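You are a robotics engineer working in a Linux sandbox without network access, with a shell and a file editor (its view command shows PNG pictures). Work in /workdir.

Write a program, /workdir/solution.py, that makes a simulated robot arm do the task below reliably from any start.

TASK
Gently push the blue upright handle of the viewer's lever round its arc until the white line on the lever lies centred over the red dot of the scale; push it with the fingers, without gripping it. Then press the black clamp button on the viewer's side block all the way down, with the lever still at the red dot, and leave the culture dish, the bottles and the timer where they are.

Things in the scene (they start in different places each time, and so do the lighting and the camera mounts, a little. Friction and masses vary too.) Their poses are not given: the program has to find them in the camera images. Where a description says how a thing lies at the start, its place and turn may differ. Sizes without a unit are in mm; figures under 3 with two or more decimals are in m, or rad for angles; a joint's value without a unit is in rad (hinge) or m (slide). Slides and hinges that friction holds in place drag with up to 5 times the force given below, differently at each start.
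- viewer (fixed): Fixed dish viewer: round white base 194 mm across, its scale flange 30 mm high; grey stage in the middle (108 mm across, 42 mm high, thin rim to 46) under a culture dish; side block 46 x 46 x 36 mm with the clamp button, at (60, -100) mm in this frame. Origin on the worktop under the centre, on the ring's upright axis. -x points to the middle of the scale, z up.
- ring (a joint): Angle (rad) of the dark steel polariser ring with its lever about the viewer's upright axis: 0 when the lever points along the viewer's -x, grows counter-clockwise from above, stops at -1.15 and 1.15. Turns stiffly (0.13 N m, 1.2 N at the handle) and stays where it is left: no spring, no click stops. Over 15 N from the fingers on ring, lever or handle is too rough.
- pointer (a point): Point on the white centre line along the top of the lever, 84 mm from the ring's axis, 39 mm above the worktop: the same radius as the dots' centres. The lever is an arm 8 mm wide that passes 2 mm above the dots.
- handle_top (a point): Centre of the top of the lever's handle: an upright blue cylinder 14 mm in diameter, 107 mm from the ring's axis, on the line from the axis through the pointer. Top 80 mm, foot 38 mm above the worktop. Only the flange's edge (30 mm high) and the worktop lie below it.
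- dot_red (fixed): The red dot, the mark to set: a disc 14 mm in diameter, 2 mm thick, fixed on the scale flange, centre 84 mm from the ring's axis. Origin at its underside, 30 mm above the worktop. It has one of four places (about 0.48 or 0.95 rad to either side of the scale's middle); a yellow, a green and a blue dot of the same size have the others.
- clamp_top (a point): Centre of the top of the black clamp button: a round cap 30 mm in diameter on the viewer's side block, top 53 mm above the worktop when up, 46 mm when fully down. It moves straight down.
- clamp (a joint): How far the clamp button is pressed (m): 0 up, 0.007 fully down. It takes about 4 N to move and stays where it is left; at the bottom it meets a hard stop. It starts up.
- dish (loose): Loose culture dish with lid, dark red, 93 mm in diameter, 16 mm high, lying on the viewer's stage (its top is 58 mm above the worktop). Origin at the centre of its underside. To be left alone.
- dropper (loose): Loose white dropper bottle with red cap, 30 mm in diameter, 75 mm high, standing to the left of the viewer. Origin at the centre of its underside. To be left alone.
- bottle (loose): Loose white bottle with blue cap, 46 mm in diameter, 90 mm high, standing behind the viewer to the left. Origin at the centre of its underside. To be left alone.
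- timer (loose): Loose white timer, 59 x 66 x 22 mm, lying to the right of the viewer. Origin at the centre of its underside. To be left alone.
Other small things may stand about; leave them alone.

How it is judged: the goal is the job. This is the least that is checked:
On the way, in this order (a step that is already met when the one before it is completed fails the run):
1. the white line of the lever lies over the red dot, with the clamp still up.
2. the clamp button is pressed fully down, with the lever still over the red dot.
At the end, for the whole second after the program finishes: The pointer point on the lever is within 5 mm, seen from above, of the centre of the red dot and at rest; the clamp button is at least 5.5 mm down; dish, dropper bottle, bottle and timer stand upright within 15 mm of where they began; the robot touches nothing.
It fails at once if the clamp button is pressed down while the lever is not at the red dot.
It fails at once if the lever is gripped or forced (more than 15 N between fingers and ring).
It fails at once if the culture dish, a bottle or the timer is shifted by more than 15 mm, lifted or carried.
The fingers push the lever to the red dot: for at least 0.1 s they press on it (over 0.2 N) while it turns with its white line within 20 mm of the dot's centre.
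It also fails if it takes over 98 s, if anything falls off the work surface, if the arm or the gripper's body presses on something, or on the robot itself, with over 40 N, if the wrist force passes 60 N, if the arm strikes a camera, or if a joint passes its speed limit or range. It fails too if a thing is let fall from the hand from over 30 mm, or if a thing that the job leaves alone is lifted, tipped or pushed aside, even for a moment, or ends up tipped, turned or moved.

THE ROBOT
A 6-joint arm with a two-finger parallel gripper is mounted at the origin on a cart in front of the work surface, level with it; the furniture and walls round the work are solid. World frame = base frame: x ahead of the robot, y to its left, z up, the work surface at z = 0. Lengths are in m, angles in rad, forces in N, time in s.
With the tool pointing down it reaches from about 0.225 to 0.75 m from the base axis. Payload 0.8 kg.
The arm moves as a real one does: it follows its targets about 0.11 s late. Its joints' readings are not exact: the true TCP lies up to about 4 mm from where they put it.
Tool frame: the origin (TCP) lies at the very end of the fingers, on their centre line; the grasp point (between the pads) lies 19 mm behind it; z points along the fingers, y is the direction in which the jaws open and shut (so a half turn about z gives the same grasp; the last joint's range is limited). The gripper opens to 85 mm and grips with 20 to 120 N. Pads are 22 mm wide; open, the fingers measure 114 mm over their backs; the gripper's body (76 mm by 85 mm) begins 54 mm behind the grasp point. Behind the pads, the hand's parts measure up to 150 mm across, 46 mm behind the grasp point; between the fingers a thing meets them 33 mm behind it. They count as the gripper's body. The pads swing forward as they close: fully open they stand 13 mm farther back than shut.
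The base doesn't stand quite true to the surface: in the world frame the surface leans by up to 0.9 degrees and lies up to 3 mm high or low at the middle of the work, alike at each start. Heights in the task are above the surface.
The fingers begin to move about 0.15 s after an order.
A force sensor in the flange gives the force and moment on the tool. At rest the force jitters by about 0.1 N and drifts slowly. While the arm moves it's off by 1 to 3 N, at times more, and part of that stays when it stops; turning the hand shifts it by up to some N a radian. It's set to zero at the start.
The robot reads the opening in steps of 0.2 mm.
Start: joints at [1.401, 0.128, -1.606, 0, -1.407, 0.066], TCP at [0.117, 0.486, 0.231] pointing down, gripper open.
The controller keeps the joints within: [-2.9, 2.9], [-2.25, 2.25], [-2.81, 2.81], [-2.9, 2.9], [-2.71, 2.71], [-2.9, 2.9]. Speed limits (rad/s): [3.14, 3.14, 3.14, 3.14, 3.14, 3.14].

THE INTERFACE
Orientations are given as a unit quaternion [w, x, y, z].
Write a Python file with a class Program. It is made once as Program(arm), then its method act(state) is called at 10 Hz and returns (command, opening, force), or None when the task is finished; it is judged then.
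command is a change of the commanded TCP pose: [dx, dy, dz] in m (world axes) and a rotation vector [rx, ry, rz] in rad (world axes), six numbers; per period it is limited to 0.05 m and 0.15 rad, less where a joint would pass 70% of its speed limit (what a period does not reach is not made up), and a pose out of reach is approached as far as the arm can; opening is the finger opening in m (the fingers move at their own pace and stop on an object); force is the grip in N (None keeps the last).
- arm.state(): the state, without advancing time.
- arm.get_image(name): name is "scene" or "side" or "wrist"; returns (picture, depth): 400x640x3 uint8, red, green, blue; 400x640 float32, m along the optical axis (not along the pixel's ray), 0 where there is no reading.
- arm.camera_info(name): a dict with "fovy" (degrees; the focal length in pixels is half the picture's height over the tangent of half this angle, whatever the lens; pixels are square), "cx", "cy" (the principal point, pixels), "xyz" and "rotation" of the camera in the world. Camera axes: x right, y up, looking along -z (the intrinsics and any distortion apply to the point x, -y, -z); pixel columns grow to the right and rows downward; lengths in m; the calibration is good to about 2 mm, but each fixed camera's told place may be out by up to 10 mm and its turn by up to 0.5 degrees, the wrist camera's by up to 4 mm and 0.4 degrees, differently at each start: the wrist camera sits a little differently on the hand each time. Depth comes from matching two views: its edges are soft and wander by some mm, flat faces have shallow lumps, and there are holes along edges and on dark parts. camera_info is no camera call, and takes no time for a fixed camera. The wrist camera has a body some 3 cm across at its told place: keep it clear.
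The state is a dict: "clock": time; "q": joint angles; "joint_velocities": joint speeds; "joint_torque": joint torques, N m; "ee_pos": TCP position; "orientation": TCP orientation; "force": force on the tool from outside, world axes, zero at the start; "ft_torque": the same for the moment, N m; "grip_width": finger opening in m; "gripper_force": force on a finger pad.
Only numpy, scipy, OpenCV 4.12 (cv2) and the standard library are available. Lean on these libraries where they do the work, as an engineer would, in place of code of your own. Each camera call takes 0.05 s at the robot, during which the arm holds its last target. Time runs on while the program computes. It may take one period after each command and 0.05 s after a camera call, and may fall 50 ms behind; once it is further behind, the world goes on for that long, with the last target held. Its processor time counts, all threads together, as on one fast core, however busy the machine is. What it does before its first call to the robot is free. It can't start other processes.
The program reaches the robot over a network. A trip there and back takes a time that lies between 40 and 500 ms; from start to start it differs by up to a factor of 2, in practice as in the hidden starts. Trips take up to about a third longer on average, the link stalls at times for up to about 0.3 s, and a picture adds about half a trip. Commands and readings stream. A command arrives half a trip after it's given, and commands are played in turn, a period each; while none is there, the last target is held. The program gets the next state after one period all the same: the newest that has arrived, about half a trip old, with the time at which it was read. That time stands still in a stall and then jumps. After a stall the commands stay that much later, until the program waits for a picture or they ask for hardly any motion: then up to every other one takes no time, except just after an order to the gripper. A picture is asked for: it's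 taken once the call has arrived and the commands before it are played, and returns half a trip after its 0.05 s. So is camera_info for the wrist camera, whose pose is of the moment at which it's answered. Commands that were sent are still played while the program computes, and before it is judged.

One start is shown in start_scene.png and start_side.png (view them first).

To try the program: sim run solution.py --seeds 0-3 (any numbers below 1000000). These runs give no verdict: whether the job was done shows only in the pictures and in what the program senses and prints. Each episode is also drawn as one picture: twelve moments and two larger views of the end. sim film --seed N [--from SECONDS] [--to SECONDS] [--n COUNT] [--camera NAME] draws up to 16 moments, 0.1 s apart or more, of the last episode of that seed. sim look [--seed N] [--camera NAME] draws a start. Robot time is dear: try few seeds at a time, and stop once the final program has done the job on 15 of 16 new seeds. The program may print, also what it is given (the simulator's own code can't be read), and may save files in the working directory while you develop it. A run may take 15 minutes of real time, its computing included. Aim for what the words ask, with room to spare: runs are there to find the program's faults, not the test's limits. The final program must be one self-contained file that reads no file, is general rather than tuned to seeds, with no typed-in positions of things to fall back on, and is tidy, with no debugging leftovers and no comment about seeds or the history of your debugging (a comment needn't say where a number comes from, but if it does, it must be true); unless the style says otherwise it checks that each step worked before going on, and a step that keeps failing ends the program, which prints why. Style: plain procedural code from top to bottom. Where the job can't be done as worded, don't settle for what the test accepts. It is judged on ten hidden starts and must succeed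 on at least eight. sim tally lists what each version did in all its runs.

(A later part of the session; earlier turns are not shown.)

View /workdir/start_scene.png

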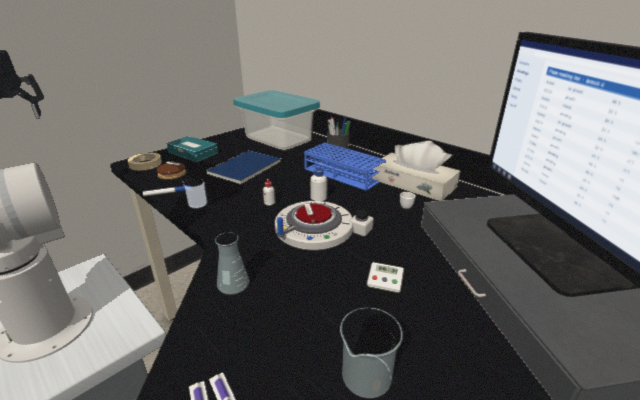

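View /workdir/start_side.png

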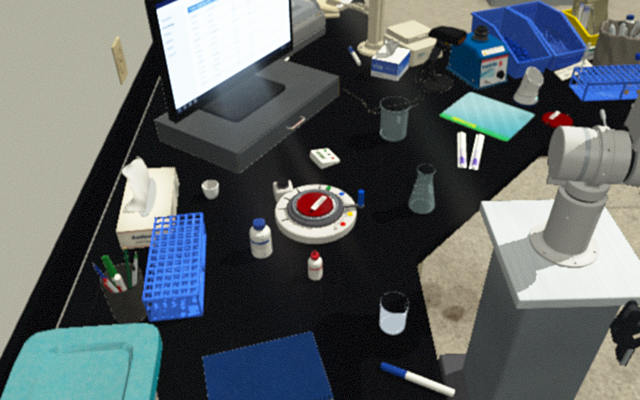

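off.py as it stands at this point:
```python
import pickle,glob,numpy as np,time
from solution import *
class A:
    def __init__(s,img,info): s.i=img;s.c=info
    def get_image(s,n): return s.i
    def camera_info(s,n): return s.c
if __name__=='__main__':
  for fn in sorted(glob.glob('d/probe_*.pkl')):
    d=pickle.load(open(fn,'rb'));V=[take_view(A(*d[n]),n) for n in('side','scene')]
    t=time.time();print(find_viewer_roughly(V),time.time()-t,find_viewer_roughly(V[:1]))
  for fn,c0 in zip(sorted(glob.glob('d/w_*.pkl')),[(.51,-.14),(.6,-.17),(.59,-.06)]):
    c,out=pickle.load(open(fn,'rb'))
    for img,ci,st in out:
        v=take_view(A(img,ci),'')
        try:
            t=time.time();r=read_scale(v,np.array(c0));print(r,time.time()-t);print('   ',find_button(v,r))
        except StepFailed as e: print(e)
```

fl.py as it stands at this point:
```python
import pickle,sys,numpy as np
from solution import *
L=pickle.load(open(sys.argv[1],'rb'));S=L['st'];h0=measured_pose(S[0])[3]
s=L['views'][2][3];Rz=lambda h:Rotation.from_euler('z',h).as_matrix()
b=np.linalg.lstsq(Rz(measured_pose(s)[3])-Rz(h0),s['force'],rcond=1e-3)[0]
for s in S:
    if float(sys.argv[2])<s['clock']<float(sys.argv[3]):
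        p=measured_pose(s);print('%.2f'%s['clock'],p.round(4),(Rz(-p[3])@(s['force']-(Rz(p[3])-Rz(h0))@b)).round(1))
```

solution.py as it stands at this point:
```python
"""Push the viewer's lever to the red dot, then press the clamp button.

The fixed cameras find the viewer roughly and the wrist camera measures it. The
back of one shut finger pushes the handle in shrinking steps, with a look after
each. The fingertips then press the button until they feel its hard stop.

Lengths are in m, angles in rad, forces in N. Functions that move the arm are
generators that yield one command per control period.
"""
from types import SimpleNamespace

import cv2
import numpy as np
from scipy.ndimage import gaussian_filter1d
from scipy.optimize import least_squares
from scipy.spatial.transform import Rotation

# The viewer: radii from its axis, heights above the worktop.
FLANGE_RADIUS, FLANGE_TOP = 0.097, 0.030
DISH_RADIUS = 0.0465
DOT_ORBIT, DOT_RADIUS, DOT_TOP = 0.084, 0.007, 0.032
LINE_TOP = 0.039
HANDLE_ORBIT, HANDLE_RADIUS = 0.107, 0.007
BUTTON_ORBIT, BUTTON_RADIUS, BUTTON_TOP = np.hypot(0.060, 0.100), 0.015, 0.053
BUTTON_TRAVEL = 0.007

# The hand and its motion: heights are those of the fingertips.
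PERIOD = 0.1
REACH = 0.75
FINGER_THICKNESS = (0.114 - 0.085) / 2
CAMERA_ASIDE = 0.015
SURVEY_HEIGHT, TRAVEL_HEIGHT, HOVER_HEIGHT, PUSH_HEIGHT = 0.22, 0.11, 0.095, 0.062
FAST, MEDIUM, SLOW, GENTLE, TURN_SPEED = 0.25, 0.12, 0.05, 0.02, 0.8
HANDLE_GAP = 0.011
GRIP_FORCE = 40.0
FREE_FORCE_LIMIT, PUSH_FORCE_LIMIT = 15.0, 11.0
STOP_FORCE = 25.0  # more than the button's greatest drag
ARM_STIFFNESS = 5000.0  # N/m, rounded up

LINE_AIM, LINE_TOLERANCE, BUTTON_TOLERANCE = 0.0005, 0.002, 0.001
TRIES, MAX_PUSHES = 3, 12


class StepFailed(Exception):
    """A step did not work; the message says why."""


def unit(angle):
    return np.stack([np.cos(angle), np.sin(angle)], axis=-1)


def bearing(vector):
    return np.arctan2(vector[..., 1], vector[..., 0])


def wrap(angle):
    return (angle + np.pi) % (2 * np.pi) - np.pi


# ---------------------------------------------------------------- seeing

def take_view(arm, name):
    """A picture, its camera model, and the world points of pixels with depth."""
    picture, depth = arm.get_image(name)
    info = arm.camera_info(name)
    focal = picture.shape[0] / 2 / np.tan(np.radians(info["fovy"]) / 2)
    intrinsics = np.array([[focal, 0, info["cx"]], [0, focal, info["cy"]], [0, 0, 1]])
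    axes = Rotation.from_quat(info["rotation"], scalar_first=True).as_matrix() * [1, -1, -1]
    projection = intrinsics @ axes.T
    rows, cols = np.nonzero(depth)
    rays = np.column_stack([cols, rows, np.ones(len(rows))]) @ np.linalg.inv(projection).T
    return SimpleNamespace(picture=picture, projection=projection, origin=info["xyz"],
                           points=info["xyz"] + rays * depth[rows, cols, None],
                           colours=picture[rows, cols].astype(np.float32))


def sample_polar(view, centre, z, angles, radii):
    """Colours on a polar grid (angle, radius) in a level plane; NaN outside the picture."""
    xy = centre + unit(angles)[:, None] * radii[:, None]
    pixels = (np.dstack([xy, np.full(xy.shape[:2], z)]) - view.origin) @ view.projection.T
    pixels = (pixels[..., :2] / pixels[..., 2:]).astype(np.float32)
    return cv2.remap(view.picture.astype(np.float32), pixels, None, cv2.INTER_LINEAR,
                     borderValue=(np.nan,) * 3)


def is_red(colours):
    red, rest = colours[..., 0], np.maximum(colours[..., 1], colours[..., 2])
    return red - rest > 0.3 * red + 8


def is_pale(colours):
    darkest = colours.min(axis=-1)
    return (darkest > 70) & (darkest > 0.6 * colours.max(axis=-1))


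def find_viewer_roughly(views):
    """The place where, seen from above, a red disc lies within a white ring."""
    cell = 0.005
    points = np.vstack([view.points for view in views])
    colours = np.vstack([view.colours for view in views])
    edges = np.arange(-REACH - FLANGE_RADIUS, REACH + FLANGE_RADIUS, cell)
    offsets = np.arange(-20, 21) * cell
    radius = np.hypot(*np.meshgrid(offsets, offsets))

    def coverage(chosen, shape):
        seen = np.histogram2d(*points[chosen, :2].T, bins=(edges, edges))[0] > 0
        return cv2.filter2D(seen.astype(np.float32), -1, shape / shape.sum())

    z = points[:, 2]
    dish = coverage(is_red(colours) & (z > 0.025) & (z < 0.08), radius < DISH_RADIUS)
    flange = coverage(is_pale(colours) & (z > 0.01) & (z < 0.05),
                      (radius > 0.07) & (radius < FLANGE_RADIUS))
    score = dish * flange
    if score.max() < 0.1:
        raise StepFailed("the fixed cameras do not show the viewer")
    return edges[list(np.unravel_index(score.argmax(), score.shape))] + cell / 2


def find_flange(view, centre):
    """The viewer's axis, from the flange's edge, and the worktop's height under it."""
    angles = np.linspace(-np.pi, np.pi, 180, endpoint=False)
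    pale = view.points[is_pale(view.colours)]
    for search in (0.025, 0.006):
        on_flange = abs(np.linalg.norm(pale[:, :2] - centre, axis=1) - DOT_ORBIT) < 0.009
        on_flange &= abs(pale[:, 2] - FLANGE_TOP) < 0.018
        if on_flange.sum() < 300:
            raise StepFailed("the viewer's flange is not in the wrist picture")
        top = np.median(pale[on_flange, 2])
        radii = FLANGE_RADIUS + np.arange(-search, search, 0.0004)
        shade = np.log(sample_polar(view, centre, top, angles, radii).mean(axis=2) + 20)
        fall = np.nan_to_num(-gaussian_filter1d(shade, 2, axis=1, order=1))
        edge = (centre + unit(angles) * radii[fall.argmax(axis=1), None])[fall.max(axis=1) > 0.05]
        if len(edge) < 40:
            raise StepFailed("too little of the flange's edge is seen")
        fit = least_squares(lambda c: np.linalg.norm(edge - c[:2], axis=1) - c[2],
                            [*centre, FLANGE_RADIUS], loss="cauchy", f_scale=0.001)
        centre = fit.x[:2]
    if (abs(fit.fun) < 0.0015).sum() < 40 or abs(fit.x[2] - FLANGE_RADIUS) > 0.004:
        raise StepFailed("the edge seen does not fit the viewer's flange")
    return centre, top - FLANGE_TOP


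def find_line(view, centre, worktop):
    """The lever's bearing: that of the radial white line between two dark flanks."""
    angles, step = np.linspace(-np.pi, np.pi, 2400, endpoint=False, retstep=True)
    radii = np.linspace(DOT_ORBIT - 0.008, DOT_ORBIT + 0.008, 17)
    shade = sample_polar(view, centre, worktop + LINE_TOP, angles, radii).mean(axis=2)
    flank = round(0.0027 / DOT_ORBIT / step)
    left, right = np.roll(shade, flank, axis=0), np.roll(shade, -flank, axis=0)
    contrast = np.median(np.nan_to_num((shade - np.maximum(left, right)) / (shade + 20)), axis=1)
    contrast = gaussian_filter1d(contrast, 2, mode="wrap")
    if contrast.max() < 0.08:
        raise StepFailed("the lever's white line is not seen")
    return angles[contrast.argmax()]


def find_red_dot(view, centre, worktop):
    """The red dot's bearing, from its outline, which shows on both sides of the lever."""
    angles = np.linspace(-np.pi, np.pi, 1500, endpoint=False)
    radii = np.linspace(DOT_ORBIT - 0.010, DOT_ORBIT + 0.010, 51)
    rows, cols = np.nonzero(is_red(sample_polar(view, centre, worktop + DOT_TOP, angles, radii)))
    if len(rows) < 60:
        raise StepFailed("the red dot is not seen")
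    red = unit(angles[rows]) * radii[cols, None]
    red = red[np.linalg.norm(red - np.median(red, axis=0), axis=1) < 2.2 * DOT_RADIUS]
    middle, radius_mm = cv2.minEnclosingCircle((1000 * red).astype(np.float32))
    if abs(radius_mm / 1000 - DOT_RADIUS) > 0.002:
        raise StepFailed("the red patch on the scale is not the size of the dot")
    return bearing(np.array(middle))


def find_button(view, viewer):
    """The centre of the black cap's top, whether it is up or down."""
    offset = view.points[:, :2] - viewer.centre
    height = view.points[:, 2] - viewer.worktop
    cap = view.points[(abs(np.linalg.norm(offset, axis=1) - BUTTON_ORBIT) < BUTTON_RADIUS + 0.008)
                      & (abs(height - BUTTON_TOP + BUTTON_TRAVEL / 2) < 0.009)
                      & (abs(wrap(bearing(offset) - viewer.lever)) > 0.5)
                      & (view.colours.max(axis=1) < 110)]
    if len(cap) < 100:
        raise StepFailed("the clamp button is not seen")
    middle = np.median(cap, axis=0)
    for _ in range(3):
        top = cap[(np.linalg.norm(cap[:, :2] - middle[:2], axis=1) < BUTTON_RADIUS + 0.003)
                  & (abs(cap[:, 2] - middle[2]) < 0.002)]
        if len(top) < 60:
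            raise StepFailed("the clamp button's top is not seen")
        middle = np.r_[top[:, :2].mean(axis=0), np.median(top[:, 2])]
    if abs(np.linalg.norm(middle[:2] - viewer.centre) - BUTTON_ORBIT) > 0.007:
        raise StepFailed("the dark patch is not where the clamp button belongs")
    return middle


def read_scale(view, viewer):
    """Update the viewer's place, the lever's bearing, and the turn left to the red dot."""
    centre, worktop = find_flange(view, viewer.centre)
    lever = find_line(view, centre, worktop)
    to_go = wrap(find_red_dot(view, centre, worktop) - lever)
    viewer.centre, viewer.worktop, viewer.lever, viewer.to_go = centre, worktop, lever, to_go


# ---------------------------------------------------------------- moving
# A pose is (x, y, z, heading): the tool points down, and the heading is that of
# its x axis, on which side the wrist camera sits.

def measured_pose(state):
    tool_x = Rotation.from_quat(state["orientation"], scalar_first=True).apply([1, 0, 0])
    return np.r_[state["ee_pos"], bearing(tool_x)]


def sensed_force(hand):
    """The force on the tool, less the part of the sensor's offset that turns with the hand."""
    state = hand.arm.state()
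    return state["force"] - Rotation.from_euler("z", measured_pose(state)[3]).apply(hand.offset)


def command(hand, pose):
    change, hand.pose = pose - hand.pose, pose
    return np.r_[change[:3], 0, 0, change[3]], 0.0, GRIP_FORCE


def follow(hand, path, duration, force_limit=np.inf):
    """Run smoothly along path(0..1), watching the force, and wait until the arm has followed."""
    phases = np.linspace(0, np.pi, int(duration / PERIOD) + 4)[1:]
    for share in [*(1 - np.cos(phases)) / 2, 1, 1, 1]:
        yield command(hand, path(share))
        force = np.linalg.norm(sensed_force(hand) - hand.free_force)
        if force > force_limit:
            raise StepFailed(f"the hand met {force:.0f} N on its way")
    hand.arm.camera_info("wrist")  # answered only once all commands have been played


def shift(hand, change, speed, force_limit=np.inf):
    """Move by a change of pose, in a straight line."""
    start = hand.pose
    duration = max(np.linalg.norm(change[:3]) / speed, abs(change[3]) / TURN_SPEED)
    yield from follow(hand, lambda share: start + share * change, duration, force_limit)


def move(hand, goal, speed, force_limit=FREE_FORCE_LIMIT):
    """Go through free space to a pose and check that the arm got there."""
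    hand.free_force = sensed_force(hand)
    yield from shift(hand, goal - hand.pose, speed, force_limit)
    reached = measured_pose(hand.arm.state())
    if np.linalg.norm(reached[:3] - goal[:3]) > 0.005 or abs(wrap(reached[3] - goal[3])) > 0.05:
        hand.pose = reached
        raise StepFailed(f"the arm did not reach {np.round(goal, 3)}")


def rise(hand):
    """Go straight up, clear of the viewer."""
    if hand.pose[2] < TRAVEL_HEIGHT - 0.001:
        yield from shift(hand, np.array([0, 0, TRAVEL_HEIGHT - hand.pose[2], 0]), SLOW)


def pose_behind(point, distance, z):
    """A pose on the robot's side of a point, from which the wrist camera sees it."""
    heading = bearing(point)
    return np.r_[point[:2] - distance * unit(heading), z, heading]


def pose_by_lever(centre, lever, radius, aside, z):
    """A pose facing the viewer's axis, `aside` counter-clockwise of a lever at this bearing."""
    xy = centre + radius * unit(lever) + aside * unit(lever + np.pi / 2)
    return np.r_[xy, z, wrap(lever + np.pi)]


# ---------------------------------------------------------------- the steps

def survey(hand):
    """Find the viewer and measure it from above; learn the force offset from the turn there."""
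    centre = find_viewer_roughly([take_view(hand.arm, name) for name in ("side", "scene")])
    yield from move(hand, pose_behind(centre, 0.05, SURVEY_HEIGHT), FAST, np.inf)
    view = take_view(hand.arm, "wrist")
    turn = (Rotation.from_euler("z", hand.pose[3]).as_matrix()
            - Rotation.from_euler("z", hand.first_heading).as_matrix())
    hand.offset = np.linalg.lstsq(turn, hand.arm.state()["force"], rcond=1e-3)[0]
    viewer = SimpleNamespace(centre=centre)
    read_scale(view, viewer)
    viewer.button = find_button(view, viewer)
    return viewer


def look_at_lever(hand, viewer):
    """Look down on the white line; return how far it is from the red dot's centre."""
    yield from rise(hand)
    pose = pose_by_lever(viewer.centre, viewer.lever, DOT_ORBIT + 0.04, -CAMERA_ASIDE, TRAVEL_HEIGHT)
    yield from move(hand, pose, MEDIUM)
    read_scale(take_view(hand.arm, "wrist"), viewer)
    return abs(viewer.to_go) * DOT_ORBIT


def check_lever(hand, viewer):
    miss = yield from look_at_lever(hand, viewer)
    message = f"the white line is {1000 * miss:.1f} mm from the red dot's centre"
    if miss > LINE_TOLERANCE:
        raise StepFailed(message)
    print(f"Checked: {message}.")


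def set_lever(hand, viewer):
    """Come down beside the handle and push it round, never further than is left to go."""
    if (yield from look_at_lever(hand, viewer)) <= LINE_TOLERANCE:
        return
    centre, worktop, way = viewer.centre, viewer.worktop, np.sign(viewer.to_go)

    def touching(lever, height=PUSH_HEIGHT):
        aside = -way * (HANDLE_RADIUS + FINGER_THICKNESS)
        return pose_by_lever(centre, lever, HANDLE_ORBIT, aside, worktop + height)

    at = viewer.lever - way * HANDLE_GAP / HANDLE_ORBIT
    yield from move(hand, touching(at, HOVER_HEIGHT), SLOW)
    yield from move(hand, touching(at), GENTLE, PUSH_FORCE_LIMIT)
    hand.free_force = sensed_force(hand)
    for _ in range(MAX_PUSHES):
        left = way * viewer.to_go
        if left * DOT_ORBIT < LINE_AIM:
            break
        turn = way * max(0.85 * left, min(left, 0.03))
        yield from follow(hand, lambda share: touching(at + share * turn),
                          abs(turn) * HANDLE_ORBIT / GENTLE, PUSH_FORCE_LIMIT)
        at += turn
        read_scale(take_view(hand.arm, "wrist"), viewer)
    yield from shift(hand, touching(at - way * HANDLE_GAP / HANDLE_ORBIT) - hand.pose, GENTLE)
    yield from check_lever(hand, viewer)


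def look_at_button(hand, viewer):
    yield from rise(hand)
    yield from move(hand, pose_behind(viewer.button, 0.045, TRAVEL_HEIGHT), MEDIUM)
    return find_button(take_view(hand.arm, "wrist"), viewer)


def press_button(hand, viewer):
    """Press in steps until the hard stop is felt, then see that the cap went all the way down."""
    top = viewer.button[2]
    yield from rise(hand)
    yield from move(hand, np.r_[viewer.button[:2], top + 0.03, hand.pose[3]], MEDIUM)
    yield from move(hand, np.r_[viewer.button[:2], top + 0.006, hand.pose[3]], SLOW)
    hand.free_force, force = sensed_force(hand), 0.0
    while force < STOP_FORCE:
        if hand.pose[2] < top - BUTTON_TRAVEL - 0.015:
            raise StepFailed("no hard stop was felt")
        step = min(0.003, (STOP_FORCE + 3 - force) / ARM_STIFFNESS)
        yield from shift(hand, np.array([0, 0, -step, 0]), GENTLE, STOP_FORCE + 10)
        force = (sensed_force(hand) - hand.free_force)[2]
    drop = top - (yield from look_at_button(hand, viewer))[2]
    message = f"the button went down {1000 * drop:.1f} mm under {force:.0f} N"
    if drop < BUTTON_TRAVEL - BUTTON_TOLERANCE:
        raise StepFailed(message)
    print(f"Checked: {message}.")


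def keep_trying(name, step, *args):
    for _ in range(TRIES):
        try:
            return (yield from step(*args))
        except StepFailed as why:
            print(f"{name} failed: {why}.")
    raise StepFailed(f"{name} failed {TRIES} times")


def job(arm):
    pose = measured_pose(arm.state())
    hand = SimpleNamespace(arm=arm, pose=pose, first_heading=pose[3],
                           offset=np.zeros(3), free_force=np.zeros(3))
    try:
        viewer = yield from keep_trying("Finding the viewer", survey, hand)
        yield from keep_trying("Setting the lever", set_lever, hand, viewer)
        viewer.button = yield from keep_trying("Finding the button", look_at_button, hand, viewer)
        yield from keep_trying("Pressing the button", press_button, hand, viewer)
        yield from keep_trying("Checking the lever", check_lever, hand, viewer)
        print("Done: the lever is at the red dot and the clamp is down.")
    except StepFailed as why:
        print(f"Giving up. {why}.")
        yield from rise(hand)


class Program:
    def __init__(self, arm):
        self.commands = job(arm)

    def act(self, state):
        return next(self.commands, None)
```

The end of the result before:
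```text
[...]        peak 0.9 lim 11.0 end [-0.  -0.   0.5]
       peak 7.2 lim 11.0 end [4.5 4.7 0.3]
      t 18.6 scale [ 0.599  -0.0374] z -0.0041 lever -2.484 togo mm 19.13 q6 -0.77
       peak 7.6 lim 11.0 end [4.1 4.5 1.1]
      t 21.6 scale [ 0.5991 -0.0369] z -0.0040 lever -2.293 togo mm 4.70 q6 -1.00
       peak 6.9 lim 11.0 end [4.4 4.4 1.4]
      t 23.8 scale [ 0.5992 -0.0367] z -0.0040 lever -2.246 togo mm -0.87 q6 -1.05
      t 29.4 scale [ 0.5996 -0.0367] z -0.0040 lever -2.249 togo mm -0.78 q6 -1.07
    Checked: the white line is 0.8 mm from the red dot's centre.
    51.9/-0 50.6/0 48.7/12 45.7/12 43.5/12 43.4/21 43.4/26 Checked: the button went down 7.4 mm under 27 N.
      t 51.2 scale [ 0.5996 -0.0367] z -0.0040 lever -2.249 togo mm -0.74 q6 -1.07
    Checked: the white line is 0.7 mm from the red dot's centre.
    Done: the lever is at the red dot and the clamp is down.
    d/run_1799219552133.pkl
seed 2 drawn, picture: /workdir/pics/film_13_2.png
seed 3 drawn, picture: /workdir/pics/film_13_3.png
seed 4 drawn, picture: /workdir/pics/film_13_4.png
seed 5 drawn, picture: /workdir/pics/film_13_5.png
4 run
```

```bash
cd /workdir; python3 - <<'E'
s=open('solution.py').read()
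a=s.index('def find_red_dot');b=s.index('def find_button')
s=s[:a]+'''def find_red_dot(view, centre, worktop, lever):
    """The turn from the lever to the red dot: a disc fitted to what the lever does not hide."""
    cell = 0.0003
    along = np.arange(-np.pi * DOT_ORBIT, np.pi * DOT_ORBIT, cell)
    across = np.arange(-32, 33) * cell
    red = is_red(sample_polar(view, centre, worktop + DOT_TOP,
                              lever + along / DOT_ORBIT, DOT_ORBIT + across))
    camera_aside = (view.origin[:2] - centre) @ unit(lever + np.pi / 2)
    parallax = -camera_aside * (LINE_TOP - DOT_TOP) / (view.origin[2] - worktop - LINE_TOP)
    seen = abs(along - parallax / 2) > (LEVER_WIDTH + abs(parallax)) / 2 + cell
    votes = (np.where(red, 1, -1) * seen[:, None]).astype(np.float32)
    disc = (np.hypot(*np.meshgrid(across, across)) < DOT_RADIUS).astype(np.float32)
    score = cv2.filter2D(votes, -1, disc / disc.sum(), borderType=cv2.BORDER_CONSTANT)
    if score.max() < 0.08:
        raise StepFailed("the red dot is not seen")
    return along[score.max(axis=1).argmax()] / DOT_ORBIT


'''+s[b:]
s=s.replace("to_go = wrap(find_red_dot(view, centre, worktop) - lever)","to_go = find_red_dot(view, centre, worktop, lever)")
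s=s.replace("LINE_TOP = 0.039","LEVER_WIDTH, LINE_TOP = 0.008, 0.039")
open('solution.py','w').write(s)
E
cat > off2.py <<'E'
import pickle,glob,sys,numpy as np,solution as S
from off import A
src=open('solution.py').read()
src=src.replace("    if score.max() < 0.08:","    M['dot']=score.max()\n    if score.max() < 0.08:").replace("    if contrast.max() < 0.08:","    M['line']=contrast.max();M['line2']=contrast[abs(wrap(angles-angles[contrast.argmax()]))>.05].max()\n    if contrast.max() < 0.08:").replace("    if score.max() < 0.1:","    M['rough']=score.max()\n    if score.max() < 0.1:").replace("    if (abs(fit.fun)","    M['inl']=(abs(fit.fun)<.0015).sum();M['r']=fit.x[2]*1000\n    if (abs(fit.fun)").replace("    if abs(np.linalg.norm(middle","    M['btn']=len(top);M['br']=1000*np.linalg.norm(middle[:2] - viewer.centre)\n    if abs(np.linalg.norm(middle")
M={};exec(src)
for fn in sorted(glob.glob('d/run_*.pkl'))[int(sys.argv[1]):]:
    V=pickle.load(open(fn,'rb'))['views'];print(fn)
    V=[take_view(A(v[1],v[2]),'') for v in V]
    w=SimpleNamespace(centre=find_viewer_roughly(V[:2]))
    for i,v in enumerate(V[2:]):
        try:
            if i in(len(V)-5,len(V)-4): find_button(v,w);print('   ',{k:round(float(x),2) for k,x in M.items()});M.clear();continue
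            read_scale(v,w)
            if i==0: find_button(v,w)
            print('  togo %.2f dot %.2f'%(w.to_go*84,wrap(w.lever+w.to_go)*84),{k:round(float(x),2) for k,x in M.items()})
        except StepFailed as e: print(e)
        M.clear()
E
python3 off2.py 0
python3 - <<'E'
import pickle,cv2,numpy as np,glob
o=[]
for f in sorted(glob.glob('d/run_*'))[2:]:
    L=pickle.load(open(f,'rb'));im=L['views'][5][1][0]
    o.append(cv2.resize((255*(im[160:310,210:370,::-1]/255.)**.5).astype(np.uint8),None,fx=4,fy=4,interpolation=cv2.INTER_CUBIC))
cv2.imwrite('a.png',np.vstack([np.hstack(o[:2]),np.hstack(o[2:])]))
E
python3 fl.py d/run_1799219552133.pkl 13.5 22
```

View /workdir/a.png

```text
d/run_1799219287167.pkl
  togo 34.61 dot -242.48 {'rough': 0.87, 'inl': 171.0, 'r': 96.16, 'line': 0.36, 'line2': 0.06, 'dot': 0.77, 'btn': 562.0, 'br': 115.77}
  togo 34.91 dot -241.96 {'inl': 115.0, 'r': 95.3, 'line': 0.44, 'line2': 0.0, 'dot': 0.84}
  togo 11.51 dot -242.05 {'inl': 99.0, 'r': 94.71, 'line': 0.47, 'line2': 0.12, 'dot': 0.88}
  togo 1.61 dot -242.28 {'inl': 97.0, 'r': 94.7, 'line': 0.47, 'line2': 0.0, 'dot': 0.22}
  togo 0.11 dot -242.02 {'inl': 98.0, 'r': 94.68, 'line': 0.48, 'line2': 0.0, 'dot': 0.18}
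  togo 0.11 dot -242.02 {'inl': 98.0, 'r': 95.11, 'line': 0.46, 'line2': 0.0, 'dot': 0.17}
    {'btn': 1030.0, 'br': 115.31}
    {'btn': 1027.0, 'br': 115.36}
  togo -0.19 dot -242.32 {'inl': 98.0, 'r': 95.11, 'line': 0.46, 'line2': 0.0, 'dot': 0.17}
d/run_1799219298922.pkl
  togo -79.39 dot 205.17 {'rough': 0.92, 'inl': 170.0, 'r': 95.96, 'line': 0.4, 'line2': 0.01, 'dot': 0.79, 'btn': 608.0, 'br': 116.4}
  togo -79.39 dot 204.95 {'inl': 111.0, 'r': 95.14, 'line': 0.5, 'line2': 0.01, 'dot': 0.89}
  togo -15.19 dot 204.94 {'inl': 103.0, 'r': 94.8, 'line': 0.51, 'line2': 0.22, 'dot': 0.88}
  togo -2.59 dot 205.00 {'inl': 103.0, 'r': 94.78, 'line': 0.52, 'line2': 0.0, 'dot': 0.2}
  togo -0.49 dot 204.68 {'inl': 103.0, 'r': 94.82, 'line': 0.52, 'line2': 0.0, 'dot': 0.12}
  togo -0.19 dot 205.64 {'inl': 103.0, 'r': 95.28, 'line': 0.5, 'line2': 0.0, 'dot': 0.17}
    {'btn': 1139.0, 'br': 116.52}
    {'btn': 1084.0, 'br': 116.4}
  togo -0.19 dot 205.64 {'inl': 103.0, 'r': 95.21, 'line': 0.48, 'line2': 0.0, 'dot': 0.18}
d/run_1799219540968.pkl
  togo -53.59 dot 150.92 {'rough': 0.95, 'inl': 171.0, 'r': 95.93, 'line': 0.38, 'line2': 0.01, 'dot': 0.74, 'btn': 457.0, 'br': 115.01}
  togo -53.59 dot 150.92 {'inl': 104.0, 'r': 95.11, 'line': 0.43, 'line2': 0.0, 'dot': 0.81}
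  togo -19.09 dot 150.46 {'inl': 103.0, 'r': 94.67, 'line': 0.45, 'line2': 0.0, 'dot': 0.83}
  togo -2.59 dot 150.90 {'inl': 103.0, 'r': 94.74, 'line': 0.37, 'line2': 0.0, 'dot': 0.22}
  togo 1.01 dot 150.33 {'inl': 105.0, 'r': 94.74, 'line': 0.3, 'line2': 0.0, 'dot': 0.19}
  togo 1.01 dot 150.77 {'inl': 103.0, 'r': 95.39, 'line': 0.5, 'line2': 0.02, 'dot': 0.17}
    {'btn': 1128.0, 'br': 119.09}
    {'btn': 1050.0, 'br': 119.0}
  togo 1.01 dot 150.77 {'inl': 103.0, 'r': 95.43, 'line': 0.5, 'line2': 0.0, 'dot': 0.17}
d/run_1799219547825.pkl
  togo -45.79 dot 169.06 {'rough': 0.96, 'inl': 171.0, 'r': 95.54, 'line': 0.36, 'line2': 0.01, 'dot': 0.78, 'btn': 468.0, 'br': 114.64}
  togo -46.09 dot 168.54 {'inl': 105.0, 'r': 94.91, 'line': 0.48, 'line2': 0.0, 'dot': 0.84}
  togo -16.39 dot 168.11 {'inl': 103.0, 'r': 94.38, 'line': 0.48, 'line2': 0.06, 'dot': 0.87}
  togo -1.99 dot 168.44 {'inl': 103.0, 'r': 94.49, 'line': 0.51, 'line2': 0.01, 'dot': 0.15}
  togo -0.49 dot 168.18 {'inl': 103.0, 'r': 94.47, 'line': 0.5, 'line2': 0.0, 'dot': 0.12}
  togo -0.19 dot 169.14 {'inl': 104.0, 'r': 95.12, 'line': 0.48, 'line2': 0.0, 'dot': 0.17}
    {'btn': 1108.0, 'br': 116.23}
    {'btn': 1032.0, 'br': 116.37}
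  togo -0.19 dot 169.14 {'inl': 105.0, 'r': 95.02, 'line': 0.48, 'line2': 0.0, 'dot': 0.17}
d/run_1799219549683.pkl
  togo -91.69 dot 158.13 {'rough': 0.9, 'inl': 171.0, 'r': 95.82, 'line': 0.39, 'line2': 0.01, 'dot': 0.75, 'btn': 522.0, 'br': 114.98}
  togo -92.29 dot 157.53 {'inl': 104.0, 'r': 94.92, 'line': 0.45, 'line2': 0.01, 'dot': 0.85}
  togo -23.29 dot 157.69 {'inl': 104.0, 'r': 94.63, 'line': 0.47, 'line2': 0.01, 'dot': 0.87}
  togo -3.19 dot 158.00 {'inl': 104.0, 'r': 94.69, 'line': 0.49, 'line2': 0.0, 'dot': 0.25}
  togo 1.61 dot 157.52 {'inl': 103.0, 'r': 94.66, 'line': 0.47, 'line2': 0.0, 'dot': 0.25}
  togo 1.61 dot 157.96 {'inl': 104.0, 'r': 95.11, 'line': 0.51, 'line2': 0.0, 'dot': 0.23}
    {'btn': 1041.0, 'br': 117.87}
    {'btn': 997.0, 'br': 117.99}
  togo 1.31 dot 157.88 {'inl': 103.0, 'r': 95.17, 'line': 0.53, 'line2': 0.01, 'dot': 0.21}
d/run_1799219552133.pkl
  togo 67.31 dot -189.99 {'rough': 0.95, 'inl': 171.0, 'r': 95.99, 'line': 0.43, 'line2': 0.0, 'dot': 0.82, 'btn': 550.0, 'br': 115.21}
  togo 67.91 dot -189.17 {'inl': 105.0, 'r': 95.12, 'line': 0.48, 'line2': 0.0, 'dot': 0.88}
  togo 19.31 dot -189.39 {'inl': 96.0, 'r': 94.62, 'line': 0.54, 'line2': 0.0, 'dot': 0.89}
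  togo 2.81 dot -189.84 {'inl': 96.0, 'r': 94.65, 'line': 0.54, 'line2': 0.0, 'dot': 0.34}
  togo -0.79 dot -189.48 {'inl': 97.0, 'r': 94.63, 'line': 0.54, 'line2': 0.0, 'dot': 0.2}
  togo -0.79 dot -189.70 {'inl': 97.0, 'r': 95.16, 'line': 0.53, 'line2': 0.0, 'dot': 0.2}
    {'btn': 1110.0, 'br': 118.02}
    {'btn': 1022.0, 'br': 117.91}
  togo -0.49 dot -189.40 {'inl': 98.0, 'r': 95.15, 'line': 0.54, 'line2': 0.01, 'dot': 0.19}
13.54 [ 0.4919 -0.015   0.058  -0.0211] [-0.4  0.   0.5]
13.63 [ 0.4919 -0.015   0.058  -0.0196] [-0.5 -0.1  0.3]
13.73 [ 0.4917 -0.0151  0.0579 -0.0156] [-0.3 -0.3  0.5]
13.85 [ 0.4915 -0.0158  0.0577 -0.0089] [-0.2  0.2  0.4]
13.93 [ 0.4914 -0.0166  0.0576 -0.0033] [-0.1  0.4  0.5]
14.04 [ 0.491  -0.018   0.0574  0.0079] [-0.1  0.3  0. ]
14.12 [ 0.4908 -0.0191  0.0575  0.017 ] [-0.6  0.6  0.3]
14.22 [ 0.4907 -0.0205  0.0577  0.0301] [0.  0.9 0.3]
14.35 [ 0.4904 -0.0227  0.0579  0.0495] [-0.   0.4 -0.6]
14.44 [ 0.4902 -0.0245  0.0579  0.0655] [ 0.2  0.4 -0.1]
14.52 [ 0.49   -0.026   0.0579  0.0797] [-0.2  1.7  0.3]
14.58 [ 0.4899 -0.0265  0.0579  0.0931] [0.1 5.7 0.9]
14.75 [ 0.4895 -0.03    0.058   0.13  ] [0.2 5.7 0.9]
14.84 [ 0.4894 -0.0323  0.058   0.1516] [0.7 5.3 1.2]
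14.94 [ 0.4893 -0.0349  0.058   0.176 ] [1.  5.3 0.8]
15.05 [ 0.4893 -0.0379  0.058   0.2036] [2.4 5.9 1.3]
15.12 [ 0.4893 -0.0398  0.0581  0.2211] [ 2.6  5.6 -0.8]
15.25 [ 0.4895 -0.0436  0.0581  0.2569] [ 2.5  5.5 -0.8]
15.26 [ 0.4895 -0.0438  0.0581  0.2592] [ 2.6  5.7 -1.2]
15.44 [ 0.4901 -0.0493  0.0581  0.3092] [ 2.6  5.5 -0.5]
15.53 [ 0.4905 -0.052   0.0581  0.3344] [ 2.7  5.8 -0.6]
15.62 [ 0.4909 -0.0546  0.0581  0.3576] [ 2.8  5.1 -0.4]
15.68 [ 0.4911 -0.0561  0.0582  0.3721] [ 3.1  4.8 -0.5]
15.85 [ 0.4921 -0.0607  0.0582  0.4161] [ 3.9  4.8 -0.3]
15.93 [ 0.4926 -0.063   0.0582  0.438 ] [ 3.1  5.6 -0. ]
16.03 [ 0.4934 -0.0657  0.0582  0.4636] [ 4.   5.4 -0.1]
16.14 [ 0.4942 -0.0684  0.0582  0.4902] [4.  5.  0.1]
16.23 [ 0.4949 -0.0707  0.0582  0.5119] [ 4.6  5.4 -0.5]
16.35 [ 0.4958 -0.0733  0.0582  0.5378] [4.5 4.9 0.4]
16.43 [ 0.4964 -0.0749  0.0582  0.5536] [ 5.   4.6 -0. ]
16.54 [ 0.4973 -0.0771  0.0582  0.5762] [5.1 4.7 0.1]
16.64 [ 0.498  -0.0789  0.0582  0.5939] [4.7 5.5 1. ]
16.74 [ 0.4984 -0.0805  0.0582  0.6097] [4.3 5.2 1. ]
16.85 [ 0.4991 -0.0821  0.0582  0.6248] [3.8 5.1 1. ]
16.94 [ 0.4995 -0.0832  0.0582  0.6357] [4.1 5.5 1.2]
17.02 [ 0.4999 -0.084   0.0582  0.6443] [3.9 5.3 1.6]
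17.15 [ 0.5004 -0.085   0.0582  0.6543] [4.3 4.6 1.2]
17.20 [ 0.5005 -0.0853  0.0582  0.6575] [4.3 5.  1. ]
18.77 [ 0.5009 -0.086   0.0582  0.6654] [4.3 5.2 1. ]
18.88 [ 0.5009 -0.086   0.0582  0.6654] [4.2 5.3 0.9]
18.98 [ 0.5009 -0.086   0.0582  0.6654] [4.3 5.1 0.7]
19.06 [ 0.5009 -0.086   0.0582  0.6654] [4.3 5.4 0.7]
19.18 [ 0.501  -0.0862  0.0582  0.6676] [4.4 5.4 0.8]
19.26 [ 0.5012 -0.0866  0.0581  0.6725] [4.3 5.  1. ]
19.32 [ 0.5014 -0.087   0.0582  0.6763] [4.3 5.1 1. ]
19.45 [ 0.5021 -0.0884  0.0582  0.6909] [4.6 5.1 1.5]
19.53 [ 0.5028 -0.0896  0.0582  0.7043] [4.7 4.6 0.7]
19.67 [ 0.5042 -0.0921  0.0582  0.731 ] [5.4 5.4 0.8]
19.76 [ 0.5053 -0.0941  0.0582  0.7514] [4.6 5.3 1.2]
19.87 [ 0.5066 -0.0964  0.0581  0.776 ] [4.1 5.3 2. ]
19.96 [ 0.5078 -0.0983  0.0581  0.7963] [3.5 5.1 1.2]
20.07 [ 0.5092 -0.1004  0.0581  0.8196] [3.4 5.4 1.7]
20.15 [ 0.51   -0.1016  0.0581  0.8324] [4.  5.2 1.6]
20.27 [ 0.5109 -0.1029  0.058   0.8473] [3.9 4.9 1.8]
21.76 [ 0.5116 -0.1039  0.058   0.8587] [4.  5.  1.6]
21.86 [ 0.5116 -0.1039  0.058   0.8587] [3.9 4.8 1.9]
21.97 [ 0.5116 -0.1039  0.058   0.8588] [3.8 4.7 1.8]
```

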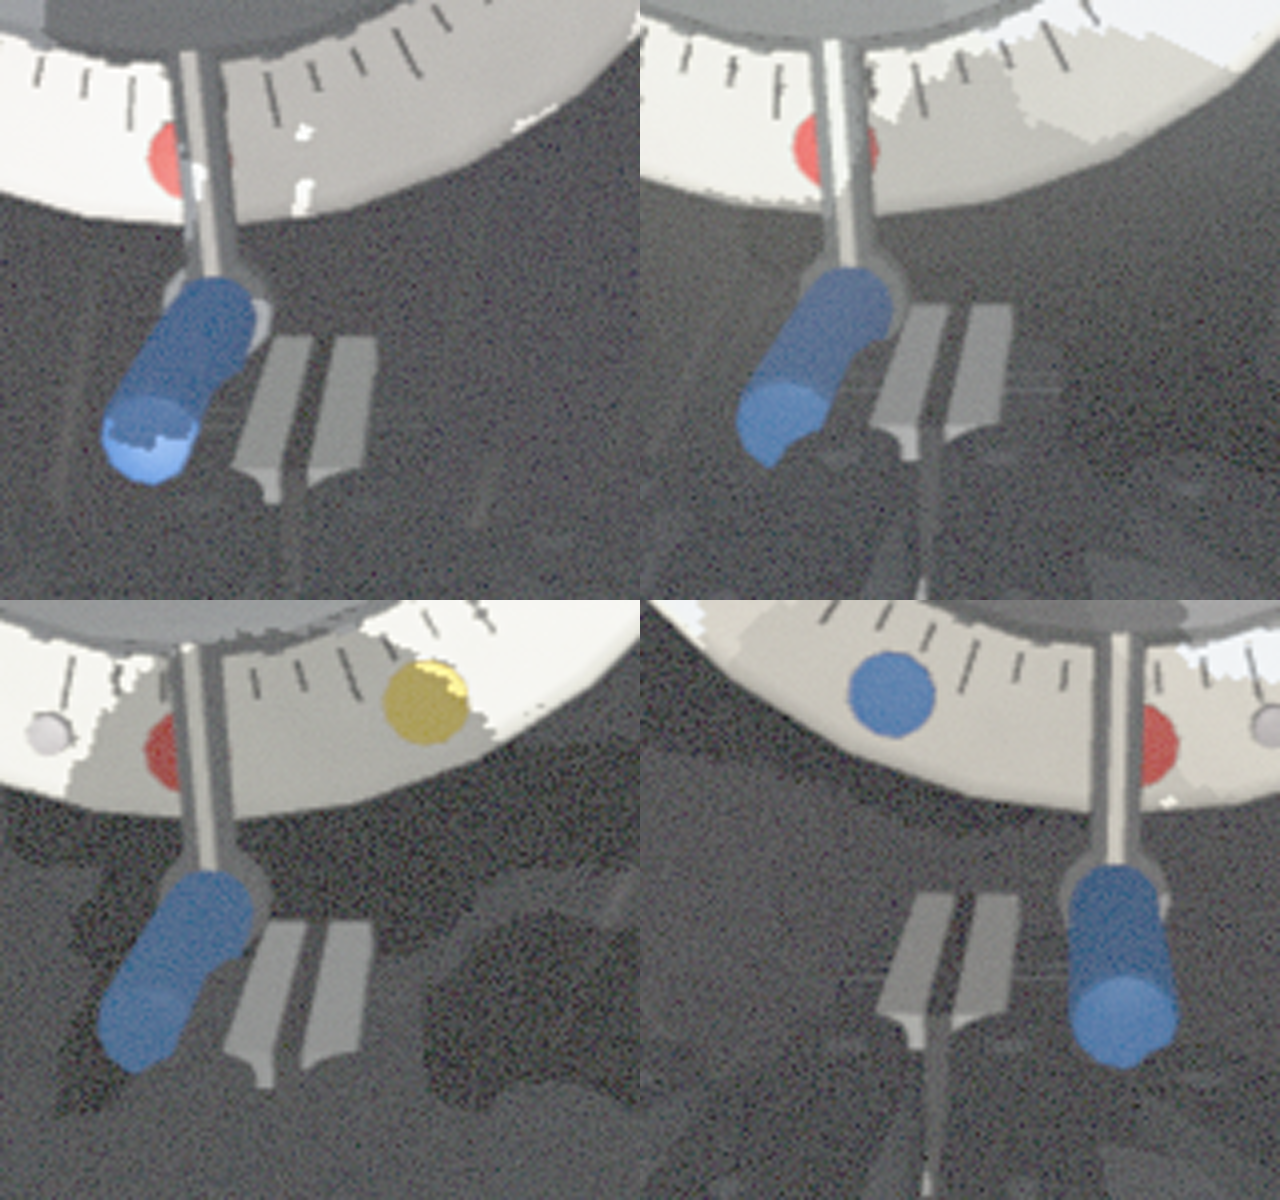

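```bash
cd /workdir; python3 - <<'E'
s=open('solution.py').read()
def rep(a,b):
    global s
    assert s.count(a)==1,a
    s=s.replace(a,b)
rep("np.linspace(DOT_ORBIT - 0.008, DOT_ORBIT + 0.008, 17)","np.linspace(DOT_ORBIT - 0.011, DOT_ORBIT + 0.011, 23)")
rep("LINE_TOP, angles, radii).mean(axis=2)","LINE_TOP, angles, radii).max(axis=2)")
rep("""    contrast = np.median(np.nan_to_num((shade - np.maximum(left, right)) / (shade + 20)), axis=1)
    contrast = gaussian_filter1d(contrast, 2, mode="wrap")""","""    contrast = np.nan_to_num((shade - np.maximum(left, right)) / (shade + 20))
    contrast = gaussian_filter1d(np.quantile(contrast, 0.35, axis=1), 2, mode="wrap")""")
rep("score.max() < 0.08","score.max() < 0.03")
rep("FLANGE_RADIUS) > 0.004","FLANGE_RADIUS) > 0.005")
rep("FREE_FORCE_LIMIT, PUSH_FORCE_LIMIT = 15.0, 11.0","FREE_FORCE_LIMIT, PUSH_FORCE_LIMIT, PRESS_FORCE_LIMIT = 15.0, 12.0, 38.0")
rep("GENTLE, STOP_FORCE + 10)","GENTLE, PRESS_FORCE_LIMIT)")
rep("ARM_STIFFNESS = 5000.0  # N/m, rounded up","ARM_STIFFNESS = 6000.0  # N/m, approximate")
rep('''    """Run smoothly along path(0..1), watching the force, and wait until the arm has followed."""
''','''    """Run smoothly along path(0..1) and wait until the arm has followed; return the peak force."""
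    peak = 0.0
''')
rep('''        force = np.linalg.norm(sensed_force(hand) - hand.free_force)
        if force > force_limit:
            raise StepFailed(f"the hand met {force:.0f} N on its way")
''','''        peak = max(peak, np.linalg.norm(sensed_force(hand) - hand.free_force))
        if peak > force_limit:
            raise StepFailed(f"the hand met {peak:.0f} N on its way")
''')
rep("have been played\n","have been played\n    return peak\n")
rep('''        yield from follow(hand, lambda share: touching(at + share * turn),
                          abs(turn) * HANDLE_ORBIT / GENTLE, PUSH_FORCE_LIMIT)
        at += turn
        read_scale(take_view(hand.arm, "wrist"), viewer)
''','''        force = yield from follow(hand, lambda share: touching(at + share * turn),
                                  abs(turn) * HANDLE_ORBIT / GENTLE, PUSH_FORCE_LIMIT)
        at += turn
        read_scale(take_view(hand.arm, "wrist"), viewer)
        print(f"Pushed with up to {force:.1f} N: {1000 * way * viewer.to_go * DOT_ORBIT:.1f} mm to go.")
''')
rep("hand.free_force = sensed_force(hand)\n    for _","hand.free_force = sensed_force(hand)\n    for _")
open('solution.py','w').write(s)
E
sed -i 's/score.max() < 0.08/score.max() < 0.03/g' off2.py; python3 off2.py 0 | grep togo | sed -E "s/\{.*('line':[^,]*, 'line2':[^,]*).*/\1/"; sim run solution.py --seeds 100-103
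```

```text
  togo 34.61 dot -242.48 'line': 0.34, 'line2': 0.0
  togo 34.91 dot -241.96 'line': 0.44, 'line2': 0.0
  togo 11.51 dot -242.05 'line': 0.47, 'line2': 0.0
  togo 1.61 dot -242.28 'line': 0.46, 'line2': 0.0
  togo 0.11 dot -242.02 'line': 0.47, 'line2': 0.0
  togo 0.11 dot -242.02 'line': 0.45, 'line2': 0.0
  togo -0.19 dot -242.32 'line': 0.45, 'line2': 0.0
  togo -79.39 dot 205.17 'line': 0.39, 'line2': 0.0
  togo -79.39 dot 204.95 'line': 0.5, 'line2': 0.0
  togo -15.19 dot 204.94 'line': 0.5, 'line2': 0.0
  togo -2.59 dot 205.00 'line': 0.51, 'line2': 0.0
  togo -0.49 dot 204.68 'line': 0.51, 'line2': 0.0
  togo -0.19 dot 205.64 'line': 0.49, 'line2': 0.0
  togo -0.19 dot 205.64 'line': 0.48, 'line2': 0.0
  togo -53.59 dot 150.92 'line': 0.37, 'line2': 0.01
  togo -53.59 dot 150.92 'line': 0.42, 'line2': 0.0
  togo -19.09 dot 150.46 'line': 0.42, 'line2': 0.0
  togo -2.89 dot 150.82 'line': 0.3, 'line2': 0.0
  togo 1.01 dot 150.33 'line': 0.28, 'line2': 0.0
  togo 1.01 dot 150.77 'line': 0.49, 'line2': 0.0
  togo 1.01 dot 150.77 'line': 0.49, 'line2': 0.0
  togo -45.79 dot 169.06 'line': 0.36, 'line2': 0.0
  togo -46.09 dot 168.54 'line': 0.45, 'line2': 0.0
  togo -16.39 dot 168.11 'line': 0.46, 'line2': 0.0
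  togo -2.29 dot 168.36 'line': 0.45, 'line2': 0.0
  togo -0.49 dot 168.18 'line': 0.45, 'line2': 0.0
  togo -0.19 dot 169.14 'line': 0.47, 'line2': 0.0
  togo -0.19 dot 169.14 'line': 0.45, 'line2': 0.0
  togo -91.69 dot 158.13 'line': 0.37, 'line2': 0.01
  togo -92.29 dot 157.75 'line': 0.45, 'line2': 0.0
  togo -23.29 dot 157.69 'line': 0.46, 'line2': 0.0
  togo -3.19 dot 158.00 'line': 0.47, 'line2': 0.0
  togo 1.61 dot 157.52 'line': 0.47, 'line2': 0.0
  togo 1.31 dot 157.88 'line': 0.49, 'line2': 0.0
  togo 1.31 dot 157.88 'line': 0.5, 'line2': 0.0
  togo 67.31 dot -189.99 'line': 0.41, 'line2': 0.0
  togo 67.91 dot -189.17 'line': 0.48, 'line2': 0.0
  togo 19.31 dot -189.39 'line': 0.55, 'line2': 0.0
  togo 2.81 dot -189.84 'line': 0.55, 'line2': 0.0
  togo -0.79 dot -189.48 'line': 0.55, 'line2': 0.0
  togo -0.79 dot -189.70 'line': 0.54, 'line2': 0.0
  togo -0.49 dot -189.40 'line': 0.55, 'line2': 0.0
seed 100: ran (45.55 s, 0.53 s of it while the program computed)
  peaks (forces smoothed over 0.04 s; joint_speed as a share of its limit): {'wrist_N': 29.62, 'joint_speed': 0.3}
  printed:
    Pushed with up to 5.2 N: 17.2 mm to go.
    Pushed with up to 7.0 N: 2.5 mm to go.
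    Pushed with up to 6.2 N: 0.4 mm to go.
    Checked: the white line is 0.4 mm from the red dot's centre.
    Checked: the button went down 7.5 mm under 27 N.
    Checked: the white line is 0.4 mm from the red dot's centre.
    Done: the lever is at the red dot and the clamp is down.
seed 101: ran (47.88 s, 0.52 s of it while the program computed)
  peaks (forces smoothed over 0.04 s; joint_speed as a share of its limit): {'wrist_N': 29.0, 'joint_speed': 0.34}
  printed:
    Pushed with up to 7.1 N: 19.9 mm to go.
    Pushed with up to 7.4 N: 3.1 mm to go.
    Pushed with up to 7.7 N: 0.4 mm to go.
    Checked: the white line is 0.7 mm from the red dot's centre.
    Checked: the button went down 7.2 mm under 27 N.
    Checked: the white line is 0.4 mm from the red dot's centre.
    Done: the lever is at the red dot and the clamp is down.
seed 102: ran (60.22 s, 0.58 s of it while the program computed)
  peaks (forces smoothed over 0.04 s; joint_speed as a share of its limit): {'wrist_N': 29.1, 'joint_speed': 0.33}
  printed:
    Pushed with up to 6.7 N: 21.1 mm to go.
    Pushed with up to 6.9 N: 3.1 mm to go.
    Pushed with up to 6.5 N: 0.7 mm to go.
    Pushed with up to 6.4 N: 0.1 mm to go.
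    Checked: the white line is 0.2 mm from the red dot's centre.
    Checked: the button went down 7.3 mm under 27 N.
    Checked: the white line is 0.1 mm from the red dot's centre.
    Done: the lever is at the red dot and the clamp is down.
seed 103: ran (54.9 s, 0.62 s of it while the program computed)
  peaks (forces smoothed over 0.04 s; joint_speed as a share of its limit): {'wrist_N': 29.43, 'joint_speed': 0.33}
  printed:
    Pushed with up to 7.2 N: 18.7 mm to go.
    Pushed with up to 8.0 N: 2.8 mm to go.
    Pushed with up to 8.1 N: 0.7 mm to go.
    Pushed with up to 8.0 N: 0.1 mm to go.
    Checked: the white line is 0.2 mm from the red dot's centre.
    Checked: the button went down 7.4 mm under 27 N.
    Checked: the white line is 0.1 mm from the red dot's centre.
    Done: the lever is at the red dot and the clamp is down.
seed 100 drawn, picture: /workdir/pics/film_17_100.png
seed 101 drawn, picture: /workdir/pics/film_17_101.png
seed 102 drawn, picture: /workdir/pics/film_17_102.png
seed 103 drawn, picture: /workdir/pics/film_17_103.png
4 run
```

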